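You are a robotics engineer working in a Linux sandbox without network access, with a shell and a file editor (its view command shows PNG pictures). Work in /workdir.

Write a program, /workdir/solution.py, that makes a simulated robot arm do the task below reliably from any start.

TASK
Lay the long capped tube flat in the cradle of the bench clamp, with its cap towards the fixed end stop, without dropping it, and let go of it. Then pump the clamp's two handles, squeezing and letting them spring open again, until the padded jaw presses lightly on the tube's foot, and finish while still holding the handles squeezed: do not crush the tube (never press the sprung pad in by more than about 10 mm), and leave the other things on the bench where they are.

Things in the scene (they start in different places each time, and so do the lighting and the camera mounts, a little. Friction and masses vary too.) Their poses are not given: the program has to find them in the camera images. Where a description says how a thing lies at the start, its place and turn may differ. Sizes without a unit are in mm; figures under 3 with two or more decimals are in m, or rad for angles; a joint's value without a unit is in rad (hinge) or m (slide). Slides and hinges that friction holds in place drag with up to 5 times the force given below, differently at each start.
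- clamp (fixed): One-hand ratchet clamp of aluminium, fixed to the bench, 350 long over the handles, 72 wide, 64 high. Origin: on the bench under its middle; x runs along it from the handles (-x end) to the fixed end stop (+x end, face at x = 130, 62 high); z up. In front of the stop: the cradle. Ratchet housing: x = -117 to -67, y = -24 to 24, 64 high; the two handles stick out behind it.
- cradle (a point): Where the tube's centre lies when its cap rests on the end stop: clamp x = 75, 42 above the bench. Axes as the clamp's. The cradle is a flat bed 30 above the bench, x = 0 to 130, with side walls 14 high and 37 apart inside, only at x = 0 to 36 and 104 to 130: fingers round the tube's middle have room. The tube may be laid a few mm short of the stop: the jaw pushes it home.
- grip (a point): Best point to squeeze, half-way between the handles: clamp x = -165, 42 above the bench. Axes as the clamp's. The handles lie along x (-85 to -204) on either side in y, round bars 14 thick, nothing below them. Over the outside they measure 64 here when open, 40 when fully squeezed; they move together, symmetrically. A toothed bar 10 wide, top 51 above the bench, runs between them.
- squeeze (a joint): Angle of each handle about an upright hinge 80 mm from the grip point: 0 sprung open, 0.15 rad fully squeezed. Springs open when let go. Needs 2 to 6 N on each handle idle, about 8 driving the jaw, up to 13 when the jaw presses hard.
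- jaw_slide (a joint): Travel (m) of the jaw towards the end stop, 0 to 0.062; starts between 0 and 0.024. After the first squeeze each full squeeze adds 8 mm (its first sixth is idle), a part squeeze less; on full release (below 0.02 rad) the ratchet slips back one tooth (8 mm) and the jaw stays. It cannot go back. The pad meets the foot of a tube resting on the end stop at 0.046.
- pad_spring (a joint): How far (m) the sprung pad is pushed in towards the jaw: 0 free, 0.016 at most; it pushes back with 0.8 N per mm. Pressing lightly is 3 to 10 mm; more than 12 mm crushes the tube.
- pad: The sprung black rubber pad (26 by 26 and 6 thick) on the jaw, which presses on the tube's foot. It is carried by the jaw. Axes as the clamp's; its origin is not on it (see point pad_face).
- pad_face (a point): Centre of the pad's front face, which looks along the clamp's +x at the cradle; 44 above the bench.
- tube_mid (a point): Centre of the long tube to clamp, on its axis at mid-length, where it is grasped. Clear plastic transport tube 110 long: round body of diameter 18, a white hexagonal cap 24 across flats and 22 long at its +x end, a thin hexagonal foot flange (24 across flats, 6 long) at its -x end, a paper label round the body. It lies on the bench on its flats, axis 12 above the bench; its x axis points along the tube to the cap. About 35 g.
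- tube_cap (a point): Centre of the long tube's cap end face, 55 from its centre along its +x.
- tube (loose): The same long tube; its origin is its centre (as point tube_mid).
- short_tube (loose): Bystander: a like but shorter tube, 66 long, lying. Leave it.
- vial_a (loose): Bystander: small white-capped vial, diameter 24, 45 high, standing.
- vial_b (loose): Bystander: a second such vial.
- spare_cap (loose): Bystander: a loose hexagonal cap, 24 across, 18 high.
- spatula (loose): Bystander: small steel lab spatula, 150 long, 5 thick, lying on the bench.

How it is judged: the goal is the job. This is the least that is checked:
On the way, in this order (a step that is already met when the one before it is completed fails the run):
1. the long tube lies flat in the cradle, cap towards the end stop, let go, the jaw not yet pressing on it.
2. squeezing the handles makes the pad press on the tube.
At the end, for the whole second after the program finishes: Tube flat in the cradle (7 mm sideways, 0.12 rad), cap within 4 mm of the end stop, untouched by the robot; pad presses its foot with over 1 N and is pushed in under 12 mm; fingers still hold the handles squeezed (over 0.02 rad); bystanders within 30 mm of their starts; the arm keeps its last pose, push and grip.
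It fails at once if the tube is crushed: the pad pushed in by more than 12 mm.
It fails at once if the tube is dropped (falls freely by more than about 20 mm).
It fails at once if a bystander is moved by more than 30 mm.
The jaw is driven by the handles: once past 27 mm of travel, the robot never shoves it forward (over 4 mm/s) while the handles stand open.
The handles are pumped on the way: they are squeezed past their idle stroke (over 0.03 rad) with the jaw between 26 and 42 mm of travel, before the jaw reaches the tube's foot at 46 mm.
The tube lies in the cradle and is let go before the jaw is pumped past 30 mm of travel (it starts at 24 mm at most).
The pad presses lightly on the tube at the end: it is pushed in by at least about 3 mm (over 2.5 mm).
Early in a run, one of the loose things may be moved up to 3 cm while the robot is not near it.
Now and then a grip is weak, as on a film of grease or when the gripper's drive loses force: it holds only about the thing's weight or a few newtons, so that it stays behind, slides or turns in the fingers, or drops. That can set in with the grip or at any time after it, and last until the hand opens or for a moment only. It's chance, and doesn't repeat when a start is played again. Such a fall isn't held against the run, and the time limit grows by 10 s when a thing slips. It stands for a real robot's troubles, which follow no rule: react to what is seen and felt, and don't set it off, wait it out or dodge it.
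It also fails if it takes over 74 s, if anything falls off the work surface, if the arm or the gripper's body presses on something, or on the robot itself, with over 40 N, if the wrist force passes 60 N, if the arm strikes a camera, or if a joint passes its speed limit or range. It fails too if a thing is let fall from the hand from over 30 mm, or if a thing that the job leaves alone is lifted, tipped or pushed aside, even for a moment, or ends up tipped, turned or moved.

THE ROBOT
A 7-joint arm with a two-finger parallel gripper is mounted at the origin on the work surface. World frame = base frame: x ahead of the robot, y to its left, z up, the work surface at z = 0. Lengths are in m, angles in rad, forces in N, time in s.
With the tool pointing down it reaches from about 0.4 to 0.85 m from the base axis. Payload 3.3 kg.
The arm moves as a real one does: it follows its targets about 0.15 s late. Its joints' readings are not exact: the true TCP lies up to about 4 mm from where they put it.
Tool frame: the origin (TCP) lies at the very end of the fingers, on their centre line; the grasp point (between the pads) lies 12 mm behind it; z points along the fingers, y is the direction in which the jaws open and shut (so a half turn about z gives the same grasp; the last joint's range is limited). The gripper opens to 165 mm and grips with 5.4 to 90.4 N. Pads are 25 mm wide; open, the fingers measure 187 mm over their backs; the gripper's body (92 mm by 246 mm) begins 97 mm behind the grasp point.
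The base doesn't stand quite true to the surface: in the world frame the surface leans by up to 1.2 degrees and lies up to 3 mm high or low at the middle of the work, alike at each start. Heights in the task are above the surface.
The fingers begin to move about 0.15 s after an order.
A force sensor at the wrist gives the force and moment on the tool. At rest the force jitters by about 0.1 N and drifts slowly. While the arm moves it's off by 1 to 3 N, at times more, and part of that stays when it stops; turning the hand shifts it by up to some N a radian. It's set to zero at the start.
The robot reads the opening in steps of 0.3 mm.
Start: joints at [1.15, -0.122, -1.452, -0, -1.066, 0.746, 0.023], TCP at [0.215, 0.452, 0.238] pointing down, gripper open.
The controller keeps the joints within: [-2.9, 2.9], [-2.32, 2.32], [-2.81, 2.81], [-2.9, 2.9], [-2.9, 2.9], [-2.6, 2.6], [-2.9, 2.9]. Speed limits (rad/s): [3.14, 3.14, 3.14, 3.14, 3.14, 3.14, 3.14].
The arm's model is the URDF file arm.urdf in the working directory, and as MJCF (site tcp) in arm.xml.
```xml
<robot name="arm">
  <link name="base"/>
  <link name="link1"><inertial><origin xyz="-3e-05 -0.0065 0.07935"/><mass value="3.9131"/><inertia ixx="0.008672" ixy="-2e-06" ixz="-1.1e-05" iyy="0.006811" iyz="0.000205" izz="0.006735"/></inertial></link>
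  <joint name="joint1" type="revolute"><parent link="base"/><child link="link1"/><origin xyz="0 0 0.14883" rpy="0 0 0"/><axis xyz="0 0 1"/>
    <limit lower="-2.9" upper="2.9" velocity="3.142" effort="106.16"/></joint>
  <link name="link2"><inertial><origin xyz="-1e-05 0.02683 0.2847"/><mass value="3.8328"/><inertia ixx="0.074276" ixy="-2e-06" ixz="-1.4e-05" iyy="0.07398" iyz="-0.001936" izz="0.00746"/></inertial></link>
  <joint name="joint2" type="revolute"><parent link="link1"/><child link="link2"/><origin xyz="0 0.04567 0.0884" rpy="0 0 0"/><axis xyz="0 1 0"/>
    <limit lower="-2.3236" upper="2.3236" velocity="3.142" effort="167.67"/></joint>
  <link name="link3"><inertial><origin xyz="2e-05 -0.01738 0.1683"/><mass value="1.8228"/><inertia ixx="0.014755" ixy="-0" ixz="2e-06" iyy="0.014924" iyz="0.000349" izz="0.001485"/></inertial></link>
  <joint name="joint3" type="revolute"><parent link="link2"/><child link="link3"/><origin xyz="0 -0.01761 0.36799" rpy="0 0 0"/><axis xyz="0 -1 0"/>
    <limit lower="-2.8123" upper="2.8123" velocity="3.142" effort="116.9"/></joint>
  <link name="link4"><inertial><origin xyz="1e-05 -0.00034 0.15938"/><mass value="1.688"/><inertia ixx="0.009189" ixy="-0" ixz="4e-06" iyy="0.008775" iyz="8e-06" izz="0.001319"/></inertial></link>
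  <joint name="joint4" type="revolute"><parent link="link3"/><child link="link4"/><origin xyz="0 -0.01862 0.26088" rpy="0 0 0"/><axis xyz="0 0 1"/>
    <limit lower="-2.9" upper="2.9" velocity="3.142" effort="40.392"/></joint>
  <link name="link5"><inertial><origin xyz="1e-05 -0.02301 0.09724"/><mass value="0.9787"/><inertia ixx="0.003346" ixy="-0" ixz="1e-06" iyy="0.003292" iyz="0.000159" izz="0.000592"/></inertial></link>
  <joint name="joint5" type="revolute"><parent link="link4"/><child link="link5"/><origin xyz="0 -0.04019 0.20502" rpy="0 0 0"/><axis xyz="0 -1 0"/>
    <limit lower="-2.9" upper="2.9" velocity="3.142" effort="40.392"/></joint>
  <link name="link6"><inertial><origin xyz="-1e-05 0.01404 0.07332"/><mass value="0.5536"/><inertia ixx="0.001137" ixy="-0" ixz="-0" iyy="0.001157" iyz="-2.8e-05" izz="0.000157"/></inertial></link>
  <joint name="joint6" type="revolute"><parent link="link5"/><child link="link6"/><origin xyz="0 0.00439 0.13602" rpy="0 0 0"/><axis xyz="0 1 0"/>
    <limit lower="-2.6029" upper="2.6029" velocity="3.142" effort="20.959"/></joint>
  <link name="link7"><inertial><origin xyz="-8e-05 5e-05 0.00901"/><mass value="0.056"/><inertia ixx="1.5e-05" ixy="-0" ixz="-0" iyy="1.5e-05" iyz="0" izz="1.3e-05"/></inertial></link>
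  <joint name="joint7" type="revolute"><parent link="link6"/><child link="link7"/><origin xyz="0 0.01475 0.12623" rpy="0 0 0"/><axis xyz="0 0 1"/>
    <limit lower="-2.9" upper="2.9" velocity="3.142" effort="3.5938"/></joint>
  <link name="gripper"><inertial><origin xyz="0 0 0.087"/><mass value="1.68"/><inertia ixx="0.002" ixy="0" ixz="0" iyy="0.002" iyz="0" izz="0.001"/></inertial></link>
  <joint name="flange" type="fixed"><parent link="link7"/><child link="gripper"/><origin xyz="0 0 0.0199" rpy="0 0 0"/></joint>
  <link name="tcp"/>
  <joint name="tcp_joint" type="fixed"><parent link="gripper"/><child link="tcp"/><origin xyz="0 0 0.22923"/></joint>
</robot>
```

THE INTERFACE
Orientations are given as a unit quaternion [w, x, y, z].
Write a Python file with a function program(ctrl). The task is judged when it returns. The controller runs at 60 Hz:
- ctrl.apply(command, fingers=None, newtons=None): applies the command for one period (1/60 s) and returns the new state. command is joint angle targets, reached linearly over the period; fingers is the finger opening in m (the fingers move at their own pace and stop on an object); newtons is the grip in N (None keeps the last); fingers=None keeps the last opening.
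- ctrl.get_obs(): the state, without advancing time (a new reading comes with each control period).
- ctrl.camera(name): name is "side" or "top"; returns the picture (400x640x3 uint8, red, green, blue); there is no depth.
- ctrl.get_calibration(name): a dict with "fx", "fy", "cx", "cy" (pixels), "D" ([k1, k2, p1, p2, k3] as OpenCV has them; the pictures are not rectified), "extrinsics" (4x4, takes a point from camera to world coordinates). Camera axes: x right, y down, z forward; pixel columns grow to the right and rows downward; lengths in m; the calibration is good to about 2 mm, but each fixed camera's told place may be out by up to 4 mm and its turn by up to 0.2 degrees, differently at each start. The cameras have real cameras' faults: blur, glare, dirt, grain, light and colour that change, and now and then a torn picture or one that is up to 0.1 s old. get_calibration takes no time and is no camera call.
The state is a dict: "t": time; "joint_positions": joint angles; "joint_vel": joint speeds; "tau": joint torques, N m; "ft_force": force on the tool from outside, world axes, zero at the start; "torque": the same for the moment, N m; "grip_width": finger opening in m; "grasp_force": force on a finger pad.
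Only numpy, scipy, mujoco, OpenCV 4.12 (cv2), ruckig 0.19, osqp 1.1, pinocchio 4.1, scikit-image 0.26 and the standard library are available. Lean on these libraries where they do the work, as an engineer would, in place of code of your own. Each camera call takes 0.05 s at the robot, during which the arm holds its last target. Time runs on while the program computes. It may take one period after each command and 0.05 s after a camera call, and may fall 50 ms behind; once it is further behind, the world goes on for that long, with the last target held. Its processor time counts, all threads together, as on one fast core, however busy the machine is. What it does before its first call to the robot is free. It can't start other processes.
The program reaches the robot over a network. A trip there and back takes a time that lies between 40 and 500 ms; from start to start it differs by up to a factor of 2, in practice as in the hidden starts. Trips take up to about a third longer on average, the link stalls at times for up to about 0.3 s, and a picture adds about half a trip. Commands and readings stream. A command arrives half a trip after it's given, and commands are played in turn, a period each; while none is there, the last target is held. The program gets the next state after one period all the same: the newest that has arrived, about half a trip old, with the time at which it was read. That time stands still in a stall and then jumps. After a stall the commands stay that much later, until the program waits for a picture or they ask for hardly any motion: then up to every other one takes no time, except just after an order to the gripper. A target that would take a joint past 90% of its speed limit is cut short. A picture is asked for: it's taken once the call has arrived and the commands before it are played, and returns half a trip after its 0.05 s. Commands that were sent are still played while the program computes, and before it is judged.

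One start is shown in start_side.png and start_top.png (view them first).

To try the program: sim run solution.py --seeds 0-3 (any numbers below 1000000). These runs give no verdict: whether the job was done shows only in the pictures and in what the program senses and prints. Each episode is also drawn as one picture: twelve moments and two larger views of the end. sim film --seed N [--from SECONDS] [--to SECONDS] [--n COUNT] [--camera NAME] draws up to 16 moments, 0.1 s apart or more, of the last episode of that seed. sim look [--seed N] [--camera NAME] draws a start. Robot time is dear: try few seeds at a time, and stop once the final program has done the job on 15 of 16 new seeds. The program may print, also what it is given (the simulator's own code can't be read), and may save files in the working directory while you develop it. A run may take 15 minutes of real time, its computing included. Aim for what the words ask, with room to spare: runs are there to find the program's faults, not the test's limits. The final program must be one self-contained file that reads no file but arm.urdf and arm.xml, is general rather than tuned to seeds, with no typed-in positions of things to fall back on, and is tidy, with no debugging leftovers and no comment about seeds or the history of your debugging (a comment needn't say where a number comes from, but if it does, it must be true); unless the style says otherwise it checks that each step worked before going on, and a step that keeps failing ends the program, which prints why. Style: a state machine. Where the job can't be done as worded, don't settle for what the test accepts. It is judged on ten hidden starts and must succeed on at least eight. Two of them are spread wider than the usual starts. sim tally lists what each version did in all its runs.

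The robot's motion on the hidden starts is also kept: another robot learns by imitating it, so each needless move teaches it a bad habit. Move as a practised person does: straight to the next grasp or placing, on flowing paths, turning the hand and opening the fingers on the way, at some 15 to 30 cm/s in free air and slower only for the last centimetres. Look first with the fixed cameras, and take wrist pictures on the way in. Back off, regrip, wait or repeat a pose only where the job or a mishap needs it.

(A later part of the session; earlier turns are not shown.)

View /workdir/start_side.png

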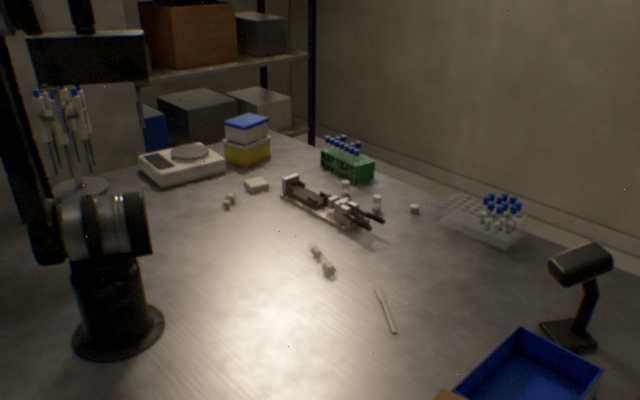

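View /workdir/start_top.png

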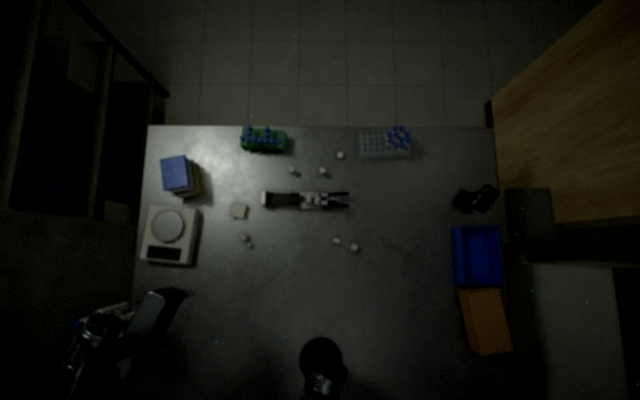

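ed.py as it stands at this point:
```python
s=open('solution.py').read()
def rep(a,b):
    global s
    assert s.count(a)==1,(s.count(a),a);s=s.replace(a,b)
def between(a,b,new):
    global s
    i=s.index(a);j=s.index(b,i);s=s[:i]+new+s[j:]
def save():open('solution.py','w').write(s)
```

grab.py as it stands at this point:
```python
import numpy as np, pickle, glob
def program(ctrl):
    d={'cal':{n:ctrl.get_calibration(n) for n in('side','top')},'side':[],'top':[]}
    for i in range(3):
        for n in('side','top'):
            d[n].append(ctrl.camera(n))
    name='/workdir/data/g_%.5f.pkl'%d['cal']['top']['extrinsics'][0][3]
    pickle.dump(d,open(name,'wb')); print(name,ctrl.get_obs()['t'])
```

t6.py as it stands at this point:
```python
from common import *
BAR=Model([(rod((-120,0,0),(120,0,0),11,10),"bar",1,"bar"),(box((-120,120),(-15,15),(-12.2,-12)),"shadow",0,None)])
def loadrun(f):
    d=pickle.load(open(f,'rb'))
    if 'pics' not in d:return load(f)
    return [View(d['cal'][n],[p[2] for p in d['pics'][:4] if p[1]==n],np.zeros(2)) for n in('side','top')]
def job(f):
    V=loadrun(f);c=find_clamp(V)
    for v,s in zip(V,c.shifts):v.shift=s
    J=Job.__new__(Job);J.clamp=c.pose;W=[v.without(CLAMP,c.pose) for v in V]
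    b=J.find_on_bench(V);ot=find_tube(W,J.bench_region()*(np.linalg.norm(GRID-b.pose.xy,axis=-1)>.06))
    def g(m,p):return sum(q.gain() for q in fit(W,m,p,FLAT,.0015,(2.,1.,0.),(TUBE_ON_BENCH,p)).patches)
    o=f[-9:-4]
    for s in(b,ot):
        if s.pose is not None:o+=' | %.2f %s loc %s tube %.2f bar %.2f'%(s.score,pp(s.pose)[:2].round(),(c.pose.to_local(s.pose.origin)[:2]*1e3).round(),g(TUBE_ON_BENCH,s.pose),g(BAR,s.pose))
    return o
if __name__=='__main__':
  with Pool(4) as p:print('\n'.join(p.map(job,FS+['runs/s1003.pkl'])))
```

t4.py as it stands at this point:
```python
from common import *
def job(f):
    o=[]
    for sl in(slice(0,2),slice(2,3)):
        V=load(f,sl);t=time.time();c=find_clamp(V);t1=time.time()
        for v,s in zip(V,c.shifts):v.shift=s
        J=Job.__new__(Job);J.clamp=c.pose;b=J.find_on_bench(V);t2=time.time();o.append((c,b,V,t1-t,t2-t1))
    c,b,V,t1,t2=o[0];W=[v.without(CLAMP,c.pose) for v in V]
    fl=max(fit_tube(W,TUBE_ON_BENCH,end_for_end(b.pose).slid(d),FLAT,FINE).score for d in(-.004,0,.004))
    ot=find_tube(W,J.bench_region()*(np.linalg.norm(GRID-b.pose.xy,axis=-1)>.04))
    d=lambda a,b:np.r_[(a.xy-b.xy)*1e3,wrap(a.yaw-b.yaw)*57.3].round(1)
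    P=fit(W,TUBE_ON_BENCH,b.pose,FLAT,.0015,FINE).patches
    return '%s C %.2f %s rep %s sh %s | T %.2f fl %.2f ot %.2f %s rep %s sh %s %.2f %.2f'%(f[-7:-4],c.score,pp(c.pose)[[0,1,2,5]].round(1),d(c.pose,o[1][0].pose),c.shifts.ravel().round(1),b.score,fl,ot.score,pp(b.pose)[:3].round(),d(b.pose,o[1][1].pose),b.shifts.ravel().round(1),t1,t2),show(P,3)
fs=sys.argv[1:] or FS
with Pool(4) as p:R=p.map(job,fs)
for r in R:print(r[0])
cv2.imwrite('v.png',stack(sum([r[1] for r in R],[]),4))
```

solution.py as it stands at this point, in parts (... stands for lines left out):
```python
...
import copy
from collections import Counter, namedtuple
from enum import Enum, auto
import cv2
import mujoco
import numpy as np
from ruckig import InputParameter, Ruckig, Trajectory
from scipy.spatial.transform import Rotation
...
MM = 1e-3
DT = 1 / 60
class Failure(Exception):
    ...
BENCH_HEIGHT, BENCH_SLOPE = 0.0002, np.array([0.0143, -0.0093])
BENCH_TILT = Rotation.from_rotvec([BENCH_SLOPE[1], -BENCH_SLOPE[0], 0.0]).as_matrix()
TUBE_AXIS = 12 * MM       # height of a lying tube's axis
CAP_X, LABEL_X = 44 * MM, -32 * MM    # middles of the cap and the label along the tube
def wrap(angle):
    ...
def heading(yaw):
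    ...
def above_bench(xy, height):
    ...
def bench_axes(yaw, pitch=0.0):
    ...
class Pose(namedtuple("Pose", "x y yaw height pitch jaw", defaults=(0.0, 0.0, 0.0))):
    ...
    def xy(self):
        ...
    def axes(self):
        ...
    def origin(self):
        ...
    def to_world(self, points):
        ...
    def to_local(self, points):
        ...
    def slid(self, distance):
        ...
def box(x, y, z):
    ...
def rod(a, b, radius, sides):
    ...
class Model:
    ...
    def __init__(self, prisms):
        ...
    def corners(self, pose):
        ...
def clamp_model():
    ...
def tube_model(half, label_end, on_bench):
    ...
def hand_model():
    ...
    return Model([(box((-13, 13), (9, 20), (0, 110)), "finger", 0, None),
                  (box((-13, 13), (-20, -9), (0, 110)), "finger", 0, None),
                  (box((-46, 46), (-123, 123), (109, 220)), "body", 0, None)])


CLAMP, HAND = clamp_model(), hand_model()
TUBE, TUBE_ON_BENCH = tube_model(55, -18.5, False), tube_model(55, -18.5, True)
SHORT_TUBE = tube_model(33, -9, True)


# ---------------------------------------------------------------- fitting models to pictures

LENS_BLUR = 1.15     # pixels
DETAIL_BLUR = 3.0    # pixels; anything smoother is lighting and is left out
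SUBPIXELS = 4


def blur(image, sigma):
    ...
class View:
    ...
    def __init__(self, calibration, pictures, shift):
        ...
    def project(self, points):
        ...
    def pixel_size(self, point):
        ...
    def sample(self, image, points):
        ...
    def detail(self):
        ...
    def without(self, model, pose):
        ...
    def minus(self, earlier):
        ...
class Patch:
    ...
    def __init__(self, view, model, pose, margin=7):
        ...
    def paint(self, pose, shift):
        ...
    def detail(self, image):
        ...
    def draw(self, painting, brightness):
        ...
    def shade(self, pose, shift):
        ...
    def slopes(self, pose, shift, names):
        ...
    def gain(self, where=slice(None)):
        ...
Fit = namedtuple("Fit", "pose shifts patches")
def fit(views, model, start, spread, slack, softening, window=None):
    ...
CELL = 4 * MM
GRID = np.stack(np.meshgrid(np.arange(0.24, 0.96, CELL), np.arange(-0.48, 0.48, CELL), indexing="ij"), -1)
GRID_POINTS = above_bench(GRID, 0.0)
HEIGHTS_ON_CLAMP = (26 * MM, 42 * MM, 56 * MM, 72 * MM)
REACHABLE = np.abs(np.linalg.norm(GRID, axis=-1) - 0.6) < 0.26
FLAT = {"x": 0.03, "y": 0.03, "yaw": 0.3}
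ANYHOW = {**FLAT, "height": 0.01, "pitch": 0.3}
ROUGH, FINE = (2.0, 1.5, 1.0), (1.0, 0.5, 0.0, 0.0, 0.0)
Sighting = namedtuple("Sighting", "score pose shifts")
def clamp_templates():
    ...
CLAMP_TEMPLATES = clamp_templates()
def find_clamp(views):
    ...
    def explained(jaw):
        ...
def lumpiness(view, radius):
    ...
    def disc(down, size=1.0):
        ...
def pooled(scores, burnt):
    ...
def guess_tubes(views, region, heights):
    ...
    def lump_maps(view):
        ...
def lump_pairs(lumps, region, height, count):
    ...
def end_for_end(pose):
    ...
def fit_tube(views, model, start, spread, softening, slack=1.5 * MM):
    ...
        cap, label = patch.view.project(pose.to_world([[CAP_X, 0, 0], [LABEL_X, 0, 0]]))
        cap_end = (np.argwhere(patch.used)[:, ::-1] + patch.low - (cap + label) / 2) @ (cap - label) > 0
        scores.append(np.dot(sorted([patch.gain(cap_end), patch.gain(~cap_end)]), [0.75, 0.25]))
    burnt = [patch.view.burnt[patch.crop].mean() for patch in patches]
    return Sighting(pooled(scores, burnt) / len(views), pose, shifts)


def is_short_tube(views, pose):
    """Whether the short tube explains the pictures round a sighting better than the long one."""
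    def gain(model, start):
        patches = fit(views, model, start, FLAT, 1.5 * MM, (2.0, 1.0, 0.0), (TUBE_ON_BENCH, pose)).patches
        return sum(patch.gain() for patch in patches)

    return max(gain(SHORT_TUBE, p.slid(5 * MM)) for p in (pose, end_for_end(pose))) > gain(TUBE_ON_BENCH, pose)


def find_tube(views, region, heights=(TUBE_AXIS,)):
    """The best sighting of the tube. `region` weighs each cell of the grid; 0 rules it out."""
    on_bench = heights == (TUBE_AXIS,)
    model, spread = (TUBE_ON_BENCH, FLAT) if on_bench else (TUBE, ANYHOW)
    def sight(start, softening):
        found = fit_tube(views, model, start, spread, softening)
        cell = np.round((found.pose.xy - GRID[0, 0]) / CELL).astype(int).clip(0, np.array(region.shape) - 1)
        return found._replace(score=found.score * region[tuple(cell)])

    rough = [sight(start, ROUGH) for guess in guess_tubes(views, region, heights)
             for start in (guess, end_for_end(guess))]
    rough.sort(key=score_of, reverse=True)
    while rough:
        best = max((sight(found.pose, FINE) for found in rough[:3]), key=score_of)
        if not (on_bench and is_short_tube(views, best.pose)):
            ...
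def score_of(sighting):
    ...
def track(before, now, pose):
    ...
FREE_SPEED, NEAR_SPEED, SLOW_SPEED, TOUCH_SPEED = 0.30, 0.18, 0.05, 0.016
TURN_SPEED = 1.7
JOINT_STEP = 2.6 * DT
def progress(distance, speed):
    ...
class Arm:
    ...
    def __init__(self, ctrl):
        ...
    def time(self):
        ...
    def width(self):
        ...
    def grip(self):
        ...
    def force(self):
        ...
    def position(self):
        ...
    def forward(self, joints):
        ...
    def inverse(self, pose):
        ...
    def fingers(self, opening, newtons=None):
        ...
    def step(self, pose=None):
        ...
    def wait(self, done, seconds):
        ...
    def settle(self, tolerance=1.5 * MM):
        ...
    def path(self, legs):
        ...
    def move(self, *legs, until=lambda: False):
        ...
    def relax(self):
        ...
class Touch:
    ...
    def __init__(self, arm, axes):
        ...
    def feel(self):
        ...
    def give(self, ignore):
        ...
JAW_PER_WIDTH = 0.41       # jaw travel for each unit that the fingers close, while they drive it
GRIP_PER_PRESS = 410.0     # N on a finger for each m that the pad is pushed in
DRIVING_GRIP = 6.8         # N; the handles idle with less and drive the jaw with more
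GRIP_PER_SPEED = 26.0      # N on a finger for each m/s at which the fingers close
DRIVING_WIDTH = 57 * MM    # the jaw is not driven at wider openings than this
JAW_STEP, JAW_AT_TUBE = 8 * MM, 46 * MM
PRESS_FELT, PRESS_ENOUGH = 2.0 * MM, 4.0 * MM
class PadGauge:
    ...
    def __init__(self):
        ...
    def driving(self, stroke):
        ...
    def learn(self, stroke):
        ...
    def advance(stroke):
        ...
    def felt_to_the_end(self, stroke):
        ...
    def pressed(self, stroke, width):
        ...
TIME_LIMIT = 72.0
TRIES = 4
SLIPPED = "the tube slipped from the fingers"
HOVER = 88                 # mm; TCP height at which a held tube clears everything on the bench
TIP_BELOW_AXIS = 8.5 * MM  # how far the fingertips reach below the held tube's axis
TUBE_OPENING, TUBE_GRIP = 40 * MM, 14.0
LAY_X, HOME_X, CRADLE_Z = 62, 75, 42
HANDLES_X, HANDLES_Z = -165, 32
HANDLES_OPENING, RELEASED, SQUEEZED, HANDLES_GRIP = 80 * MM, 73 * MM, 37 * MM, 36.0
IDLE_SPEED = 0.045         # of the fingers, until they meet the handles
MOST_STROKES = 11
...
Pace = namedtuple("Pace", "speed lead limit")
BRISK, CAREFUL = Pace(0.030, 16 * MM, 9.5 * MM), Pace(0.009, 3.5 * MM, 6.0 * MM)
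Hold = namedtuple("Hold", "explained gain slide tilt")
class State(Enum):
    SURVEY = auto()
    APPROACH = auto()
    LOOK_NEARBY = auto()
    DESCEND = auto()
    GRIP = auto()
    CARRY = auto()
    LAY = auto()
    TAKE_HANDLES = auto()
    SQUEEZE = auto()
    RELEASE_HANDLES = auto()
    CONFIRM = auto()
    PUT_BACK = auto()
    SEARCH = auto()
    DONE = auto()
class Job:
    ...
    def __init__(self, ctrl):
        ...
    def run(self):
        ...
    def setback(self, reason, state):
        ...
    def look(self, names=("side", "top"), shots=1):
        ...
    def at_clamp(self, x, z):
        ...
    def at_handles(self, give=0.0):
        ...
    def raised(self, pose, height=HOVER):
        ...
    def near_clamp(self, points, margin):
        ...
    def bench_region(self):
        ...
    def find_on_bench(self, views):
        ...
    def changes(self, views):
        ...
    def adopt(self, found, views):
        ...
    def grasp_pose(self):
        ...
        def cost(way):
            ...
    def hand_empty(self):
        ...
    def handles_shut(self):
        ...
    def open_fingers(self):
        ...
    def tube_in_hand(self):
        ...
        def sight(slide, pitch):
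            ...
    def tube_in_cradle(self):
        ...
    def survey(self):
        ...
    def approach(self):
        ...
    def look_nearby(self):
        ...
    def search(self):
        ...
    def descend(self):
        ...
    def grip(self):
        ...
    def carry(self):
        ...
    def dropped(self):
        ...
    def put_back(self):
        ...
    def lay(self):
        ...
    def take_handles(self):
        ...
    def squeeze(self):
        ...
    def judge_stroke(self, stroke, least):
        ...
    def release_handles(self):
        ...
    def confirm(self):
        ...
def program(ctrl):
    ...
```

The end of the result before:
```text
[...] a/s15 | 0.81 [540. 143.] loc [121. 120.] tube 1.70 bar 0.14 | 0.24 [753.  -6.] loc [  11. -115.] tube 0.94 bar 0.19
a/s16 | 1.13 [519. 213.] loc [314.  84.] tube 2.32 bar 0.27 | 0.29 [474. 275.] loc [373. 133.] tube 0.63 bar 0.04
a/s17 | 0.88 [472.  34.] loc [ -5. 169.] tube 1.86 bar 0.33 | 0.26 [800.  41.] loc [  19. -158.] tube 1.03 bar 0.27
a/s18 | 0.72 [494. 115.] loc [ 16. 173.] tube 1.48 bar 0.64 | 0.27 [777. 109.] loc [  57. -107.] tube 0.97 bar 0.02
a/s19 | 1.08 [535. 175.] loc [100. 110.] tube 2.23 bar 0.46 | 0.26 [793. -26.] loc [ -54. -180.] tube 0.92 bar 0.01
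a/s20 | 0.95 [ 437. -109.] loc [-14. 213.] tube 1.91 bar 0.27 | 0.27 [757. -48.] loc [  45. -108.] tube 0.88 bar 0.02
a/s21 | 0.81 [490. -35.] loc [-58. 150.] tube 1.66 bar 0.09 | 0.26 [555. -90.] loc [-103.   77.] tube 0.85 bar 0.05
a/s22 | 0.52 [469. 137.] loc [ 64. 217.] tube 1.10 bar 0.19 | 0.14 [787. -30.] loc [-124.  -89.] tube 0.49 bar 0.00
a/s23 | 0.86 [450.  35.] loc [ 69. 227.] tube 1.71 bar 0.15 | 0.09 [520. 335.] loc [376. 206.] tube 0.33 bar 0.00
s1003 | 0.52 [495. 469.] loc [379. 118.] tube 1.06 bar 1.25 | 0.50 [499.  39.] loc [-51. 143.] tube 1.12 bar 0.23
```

```bash
cd /workdir && python - <<'P'
from ed import *
import ed
rep('''SHORT_TUBE = tube_model(33, -9, True)
''','''SHORT_TUBE = tube_model(33, -9, True)
LONG_EDGE = Model([(rod((-120, 0, 0), (120, 0, 0), 11, 10), "edge", 1, "edge"),
                   (box((-120, 120), (-15, 15), (-12.2, -12)), "shadow", 0, None)])
''')
rep('''def is_short_tube(views, pose):
    """Whether the short tube explains the pictures round a sighting better than the long one."""''','''def is_look_alike(views, pose):
    """Whether the short tube, or the straight edge of some larger thing, accounts for a sighting."""''')
rep('''    return max(gain(SHORT_TUBE, p.slid(5 * MM)) for p in (pose, end_for_end(pose))) > gain(TUBE_ON_BENCH, pose)
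''','''    tube = gain(TUBE_ON_BENCH, pose)
    return (gain(LONG_EDGE, pose) > 0.8 * tube
            or any(gain(SHORT_TUBE, p.slid(5 * MM)) > tube for p in (pose, end_for_end(pose))))
''')
rep("is_short_tube(views, best.pose)","is_look_alike(views, best.pose)")
save()
P
sim run grab.py --seeds 100-123 > log.txt; python - <<'P'
import re,os
t=open('/workdir/log.txt').read()
for b in re.split(r'(?=seed \d+: )',t):
    m=re.search(r'seed (\d+):.*?(/workdir/data/g_\S+)',b,re.S)
    if m:os.rename(m[2],'/workdir/data/s%03d.pkl'%int(m[1]))
P
python t6.py; python t4.py data/s1??.pkl
```

View /workdir/v.png

```text
a/s00 | 0.92 [552. 160.] loc [194. 128.] tube 2.05 bar 0.19 | 0.15 [776.  -8.] loc [  72. -124.] tube 0.60 bar -0.00
a/s01 | 0.90 [522. 121.] loc [ 21. 134.] tube 1.82 bar 0.37 | 0.40 [597. 160.] loc [45. 53.] tube 1.14 bar 0.53
a/s02 | 0.70 [476.  65.] loc [  7. 230.] tube 1.41 bar 0.13 | 0.22 [796.  63.] loc [ 58. -86.] tube 0.95 bar 0.11
a/s03 | 0.83 [493. -39.] loc [-58. 140.] tube 1.72 bar 0.44 | 0.13 [740. -61.] loc [ -90. -106.] tube 0.61 bar 0.04
a/s04 | 1.05 [499.  18.] loc [ 69. 112.] tube 2.12 bar 0.47 | 0.33 [790.  77.] loc [ 175. -165.] tube 1.12 bar -0.01
a/s05 | 0.93 [426.  90.] loc [-36. 157.] tube 1.87 bar 0.32 | -0.17 [486. 334.] loc [211. 119.] tube 0.24 bar -0.05
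a/s06 | 0.56 [544.  37.] loc [-58. 148.] tube 1.16 bar 0.43 | 0.13 [807. -40.] loc [-123. -119.] tube 0.52 bar 0.03
a/s07 | 0.78 [ 508. -158.] loc [-306.   80.] tube 1.62 bar 0.03
a/s08 | 0.92 [491. 107.] loc [116. 163.] tube 1.91 bar 0.22 | 0.14 [793.   8.] loc [ -17. -127.] tube 0.49 bar -0.01
a/s09 | 0.64 [487. 170.] loc [265.  65.] tube 1.08 bar 0.07 | 0.19 [787. 113.] loc [ 178. -228.] tube 0.70 bar 0.06
a/s10 | 0.80 [464. 154.] loc [235. 167.] tube 1.66 bar 0.31 | 0.32 [530. 378.] loc [467. 133.] tube 0.63 bar 0.20
/s100 | 0.79 [449.  98.] loc [ 25. 205.] tube 1.59 bar 0.29 | 0.27 [746. -23.] loc [ -42. -109.] tube 1.14 bar 0.06
/s101 | 1.16 [554. 156.] loc [260.  63.] tube 2.36 bar 0.28 | 0.28 [730. -23.] loc [  75. -106.] tube 1.06 bar -0.01
/s102 | 1.01 [542.  76.] loc [ 87. 142.] tube 2.01 bar 0.30 | 0.21 [797.  79.] loc [ 108. -112.] tube 0.75 bar 0.41
/s103 | 0.80 [468. -48.] loc [-133.  159.] tube 1.62 bar 0.53 | 0.28 [763.  67.] loc [ -63. -149.] tube 1.05 bar -0.01
/s104 | 0.89 [535. -11.] loc [-42.  98.] tube 1.87 bar 0.38 | 0.36 [783.  -4.] loc [   3. -146.] tube 1.29 bar 0.01
/s105 | 0.70 [472.  43.] loc [ 62. 165.] tube 1.41 bar 0.26 | 0.35 [740.  65.] loc [  81. -104.] tube 1.29 bar 0.04
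/s106 | 0.54 [478.  71.] loc [114. 131.] tube 1.15 bar 0.15 | 0.20 [525. 462.] loc [506.  89.] tube 0.41 bar 0.08
/s107 | 0.72 [462. -59.] loc [-35. 152.] tube 1.46 bar 0.43
/s108 | 0.66 [531.  -4.] loc [-20. 110.] tube 1.33 bar 0.03 | 0.28 [577. -78.] loc [-92.  60.] tube 0.72 bar 0.21
/s109 | 0.98 [542. -81.] loc [-63. 142.] tube 1.98 bar 0.24 | 0.22 [558. 373.] loc [390. 157.] tube 0.46 bar 0.08
a/s11 | 0.89 [ 419. -162.] loc [-160.  169.] tube 1.28 bar 0.30 | 0.24 [791. -32.] loc [  37. -173.] tube 0.86 bar -0.01
/s110 | 0.73 [542. -97.] loc [-202.   43.] tube 1.53 bar 0.17 | 0.03 [766. 113.] loc [   7. -183.] tube 0.38 bar 0.03
/s111 | 0.96 [512.  -9.] loc [88. 93.] tube 1.97 bar 0.22 | 0.33 [773.  86.] loc [ 165. -174.] tube 1.13 bar 0.70
/s112 | 0.62 [533.  65.] loc [ 29. 120.] tube 1.24 bar 0.14 | 0.27 [582. 107.] loc [79. 80.] tube 0.67 bar 0.11
/s113 | 0.57 [576. 151.] loc [216. -79.] tube 1.94 bar 0.55 | 0.29 [801. 119.] loc [ 175. -302.] tube 1.04 bar 0.55
/s114 | 0.70 [510. 130.] loc [195. 134.] tube 1.46 bar 0.02 | 0.25 [444. 324.] loc [394. 183.] tube 0.56 bar 0.09
/s115 | 0.63 [490.  97.] loc [ -7. 140.] tube 1.33 bar 0.13 | 0.32 [551. 114.] loc [ 2. 76.] tube 0.94 bar 0.26
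/s116 | 0.82 [435. -58.] loc [-73. 217.] tube 1.68 bar 0.36 | 0.21 [775. -23.] loc [ -99. -124.] tube 0.81 bar -0.02
/s117 | 0.73 [543.  25.] loc [  2. 146.] tube 1.52 bar 0.18 | 0.19 [799.  75.] loc [  66. -107.] tube 0.71 bar 0.17
/s118 | 0.78 [443.  35.] loc [-60. 133.] tube 1.62 bar 0.46 | 0.17 [781. -19.] loc [ -77. -208.] tube 0.70 bar 0.09
/s119 | 0.65 [451.  72.] loc [ 72. 223.] tube 1.39 bar 0.17 | 0.20 [518. 325.] loc [333. 196.] tube 0.45 bar 0.24
a/s12 | 0.95 [530. 129.] loc [ 47. 127.] tube 1.93 bar 0.23 | 0.35 [746.  -4.] loc [ -58. -104.] tube 1.21 bar 0.42
/s120 | 0.86 [480.  56.] loc [153. 125.] tube 1.85 bar 0.30 | 0.23 [531. 335.] loc [428.  56.] tube 0.56 bar 0.12
/s121 | 0.53 [523.  18.] loc [-13. 130.] tube 1.11 bar 0.18 | 0.25 [587.  46.] loc [12. 65.] tube 0.74 bar 0.15
/s122 | 0.61 [465.  51.] loc [163. 130.] tube 1.28 bar 0.10 | 0.34 [529.  -7.] loc [113.  60.] tube 1.10 bar 0.12
/s123 | 0.72 [543.  67.] loc [ 66. 155.] tube 1.48 bar 0.11 | 0.25 [711. 251.] loc [269.  12.] tube 0.71 bar 0.16
a/s13 | 0.60 [495.  46.] loc [ 76. 141.] tube 1.23 bar 0.12 | 0.36 [525. 340.] loc [371. 139.] tube 0.80 bar 0.25
a/s14 | 1.00 [517. 127.] loc [106. 133.] tube 2.00 bar 0.17 | 0.23 [496. 383.] loc [363. 116.] tube 0.52 bar 0.03
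a/s15 | 0.81 [540. 143.] loc [121. 120.] tube 1.70 bar 0.14 | 0.24 [753.  -6.] loc [  11. -115.] tube 0.94 bar 0.19
a/s16 | 1.13 [519. 213.] loc [314.  84.] tube 2.32 bar 0.27 | 0.29 [474. 275.] loc [373. 133.] tube 0.63 bar 0.04
a/s17 | 0.88 [472.  34.] loc [ -5. 169.] tube 1.86 bar 0.33 | 0.26 [800.  41.] loc [  19. -158.] tube 1.03 bar 0.27
a/s18 | 0.72 [494. 115.] loc [ 16. 173.] tube 1.48 bar 0.64 | 0.27 [777. 109.] loc [  57. -107.] tube 0.97 bar 0.02
a/s19 | 1.08 [535. 175.] loc [100. 110.] tube 2.23 bar 0.46 | 0.26 [793. -26.] loc [ -54. -180.] tube 0.92 bar 0.01
a/s20 | 0.95 [ 437. -109.] loc [-14. 213.] tube 1.91 bar 0.27 | 0.27 [757. -48.] loc [  45. -108.] tube 0.88 bar 0.02
a/s21 | 0.81 [490. -35.] loc [-58. 150.] tube 1.66 bar 0.09 | 0.26 [555. -90.] loc [-103.   77.] tube 0.85 bar 0.05
a/s22 | 0.52 [469. 137.] loc [ 64. 217.] tube 1.10 bar 0.19 | 0.14 [787. -30.] loc [-124.  -89.] tube 0.49 bar 0.00
a/s23 | 0.86 [450.  35.] loc [ 69. 227.] tube 1.71 bar 0.15 | 0.09 [520. 335.] loc [376. 206.] tube 0.33 bar 0.00
s1003 | 0.50 [499.  39.] loc [-51. 143.] tube 1.12 bar 0.23 | 0.18 [608. 402.] loc [305.  10.] tube 0.47 bar 0.19
100 C 1.31 [646.2  37.2  79.9  24.1] rep [ 0.  -0.1  0. ] sh [-0.5  0.9  0.1 -0.5] | T 0.79 fl 0.38 ot 0.27 [449.  98.   9.] rep [-0.1 -0.2  0. ] sh [-0.3 -0.1  0.1 -0.1] 0.97 0.99
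101 C 1.42 [ 627.6 -101.5   92.3    7.6] rep [-0. -0. -0.] sh [ 0.4  0.2 -0.2  0.1] | T 1.16 fl 0.63 ot 0.28 [554. 156.  97.] rep [ 0.3  0.2 -0.1] sh [-0.7 -0.3  0.4 -0.3] 0.72 0.71
102 C 1.36 [677.6 -21.2  85.9  16.7] rep [ 0. -0.  0.] sh [ 0.8  1.6 -0.7 -0. ] | T 1.01 fl 0.53 ot 0.21 [542.  76. 174.] rep [ 0.   0.1 -0.1] sh [ 0.3 -0.3 -0.1  0.2] 0.73 0.79
103 C 1.53 [606.1 106.6  98.6  20.2] rep [ 0. -0.  0.] sh [-0.7 -0.1  0.3 -0.3] | T 0.80 fl 0.59 ot 0.28 [468. -48. 226.] rep [ 0.1 -0.  -0. ] sh [ 0.   0.3 -0.1 -0.1] 0.60 0.59
104 C 1.63 [638.2  15.5  81.3   8.7] rep [ 0.  -0.1  0. ] sh [ 0.   1.1 -0.2 -0.3] | T 0.89 fl 0.47 ot 0.36 [535. -11. 289.] rep [-0.1  0.1 -0. ] sh [ 0.  -0.5  0.1  0.1] 0.67 0.68
105 C 1.37 [637.  -17.5  90.5   9. ] rep [0.1 0.  0.1] sh [ 0.6  2.  -0.7 -0.2] | T 0.70 fl 0.56 ot 0.35 [472.  43.   5.] rep [ 0. -0.  0.] sh [-0.3  0.1  0.1 -0.2] 0.80 0.74
106 C 1.41 [606.9 -45.2  89.2  24.6] rep [ 0. -0.  0.] sh [ 0.2 -0.2 -0.   0.1] | T 0.54 fl 0.24 ot 0.20 [478.  71. 270.] rep [-0.  -0.1 -0.1] sh [-0.5  0.2  0.1 -0.3] 0.84 1.08
107 C 1.49 [610.1  -9.1  95.7  12.8] rep [-0.  -0.1  0. ] sh [-1.3  0.1  0.6 -0.6] | T 0.72 fl 0.40 ot 0.00 [462. -59. 335.] rep [-0.  -0.1  0.1] sh [ 0.2 -0.2 -0.   0.1] 0.60 0.57
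108 C 1.34 [642.4   9.6  86.8   6.2] rep [-0.1 -0.   0. ] sh [-0.1 -1.3  0.3  0.3] | T 0.66 fl 0.32 ot 0.38 [531.  -4. 301.] rep [0.2 0.3 0.1] sh [ 0.2 -0.7  0.1  0.3] 0.63 0.64
109 C 1.39 [688.1 -27.3  86.   15.3] rep [ 0.1  0.2 -0.1] sh [-0.9 -0.9  0.6 -0.1] | T 0.98 fl 0.56 ot 0.22 [542. -81. 277.] rep [0.2 0.1 0. ] sh [ 0.  -0.3  0.1  0.1] 0.81 0.99
110 C 1.30 [583.3 105.2  90.3   5.7] rep [ 0.   0.  -0.1] sh [ 1.6 -1.7 -0.3  1.2] | T 0.73 fl 0.30 ot 0.03 [542. -97. 131.] rep [0.1 0.  0. ] sh [ 0.9 -0.5 -0.3  0.5] 0.57 0.62
111 C 1.23 [609.9 -90.6  93.7  19. ] rep [-0. -0. -0.] sh [-0.  -2.   0.5  0.4] | T 0.96 fl 0.45 ot 0.33 [512.  -9.  77.] rep [-0.   0.  -0.1] sh [ 0.  -0.2  0.   0.1] 0.64 1.01
112 C 1.18 [645.9  14.5  79.4   1.2] rep [-0. -0. -0.] sh [ 1.1  0.8 -0.7  0.3] | T 0.62 fl 0.45 ot 0.27 [533.  65. 227.] rep [ 0.2 -0.4  0.2] sh [-0.  -0.6  0.1  0.1] 0.58 0.77
113 C 1.36 [507.2 -68.5  92.5  11.4] rep [-0.   0.   0.1] sh [-0.5  1.2 -0.1 -0.4] | T 0.57 fl 0.60 ot 0.29 [576. 151.   1.] rep [-0.3 -0.3  0.2] sh [-0.1 -0.6  0.2  0.1] 0.89 1.21
114 C 1.22 [659.7 -53.5  94.9  16.3] rep [-0.1 -0.1 -0. ] sh [ 0.  -1.1  0.2  0.3] | T 0.70 fl 0.52 ot 0.25 [510. 130. 321.] rep [-0.2 -0.1  0.1] sh [-0. -0.  0. -0.] 0.63 0.69
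115 C 1.19 [627.5 121.6  97.4  -0.9] rep [-0.   0.   0.1] sh [ 0.6  1.3 -0.5 -0.1] | T 0.63 fl 0.33 ot 0.32 [490.  97. 198.] rep [-0.2 -0.2  0.1] sh [ 0.1 -0.9  0.2  0.3] 0.60 0.85
116 C 1.49 [635.7  52.2 100.4  12.6] rep [0. 0. 0.] sh [ 1.2 -1.2 -0.2  0.8] | T 0.82 fl 0.41 ot 0.21 [435. -58. 337.] rep [ 0.1 -0.1 -0. ] sh [-0.1 -0.   0.  -0. ] 0.64 0.75
117 C 1.25 [688.9  14.6  86.8  10.5] rep [-0.1 -0.   0. ] sh [ 1.6  1.1 -1.   0.5] | T 0.73 fl 0.34 ot 0.19 [543.  25. 143.] rep [-0.1  0.2  0.1] sh [ 0.2 -0.9  0.1  0.3] 0.56 0.60
118 C 1.30 [582.6  79.9  83.6  15.4] rep [-0.  0.  0.] sh [ 1.8 -0.8 -0.6  1.1] | T 0.78 fl 0.37 ot 0.17 [443.  35. 265.] rep [-0.1 -0.  -0. ] sh [-0.3 -0.3  0.2 -0.1] 0.65 0.72
119 C 1.38 [660.  -34.   81.1  17.5] rep [-0.  0. -0.] sh [ 0.4 -0.1 -0.2  0.2] | T 0.65 fl 0.44 ot 0.20 [451.  72.  40.] rep [ 0.  -0.2 -0. ] sh [-0.1 -0.7  0.2  0.1] 0.62 0.80
120 C 1.49 [614.1 -89.2  93.6  14. ] rep [-0.1 -0.   0. ] sh [-1.3  1.3  0.3 -0.8] | T 0.86 fl 0.53 ot 0.23 [480.  56. 240.] rep [-0.4  0.1  0. ] sh [-0.3 -0.4  0.2 -0. ] 0.61 0.59
121 C 1.27 [652.7  35.2  91.7  14.7] rep [-0. -0. -0.] sh [-0.7 -1.3  0.6 -0. ] | T 0.53 fl 0.37 ot 0.25 [523.  18. 183.] rep [0.1 0.1 0. ] sh [ 0.  -0.5  0.1  0.1] 0.57 0.77
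122 C 1.32 [ 575.6 -125.7   83.3   20.8] rep [ 0.  0. -0.] sh [ 1.5 -0.3 -0.6  0.7] | T 0.61 fl 0.47 ot 0.34 [465.  51. 311.] rep [-0.1 -0.  -0.3] sh [ 0.4  0.8 -0.3 -0. ] 0.94 1.19
123 C 1.12 [688.7 -17.7  82.7   3.4] rep [ 0.1  0.  -0. ] sh [ 1.3  0.3 -0.7  0.5] | T 0.72 fl 0.54 ot 0.25 [543.  67. 121.] rep [-0.4 -0.2  0. ] sh [-0.1 -0.1  0.1 -0. ] 0.56 0.62
```

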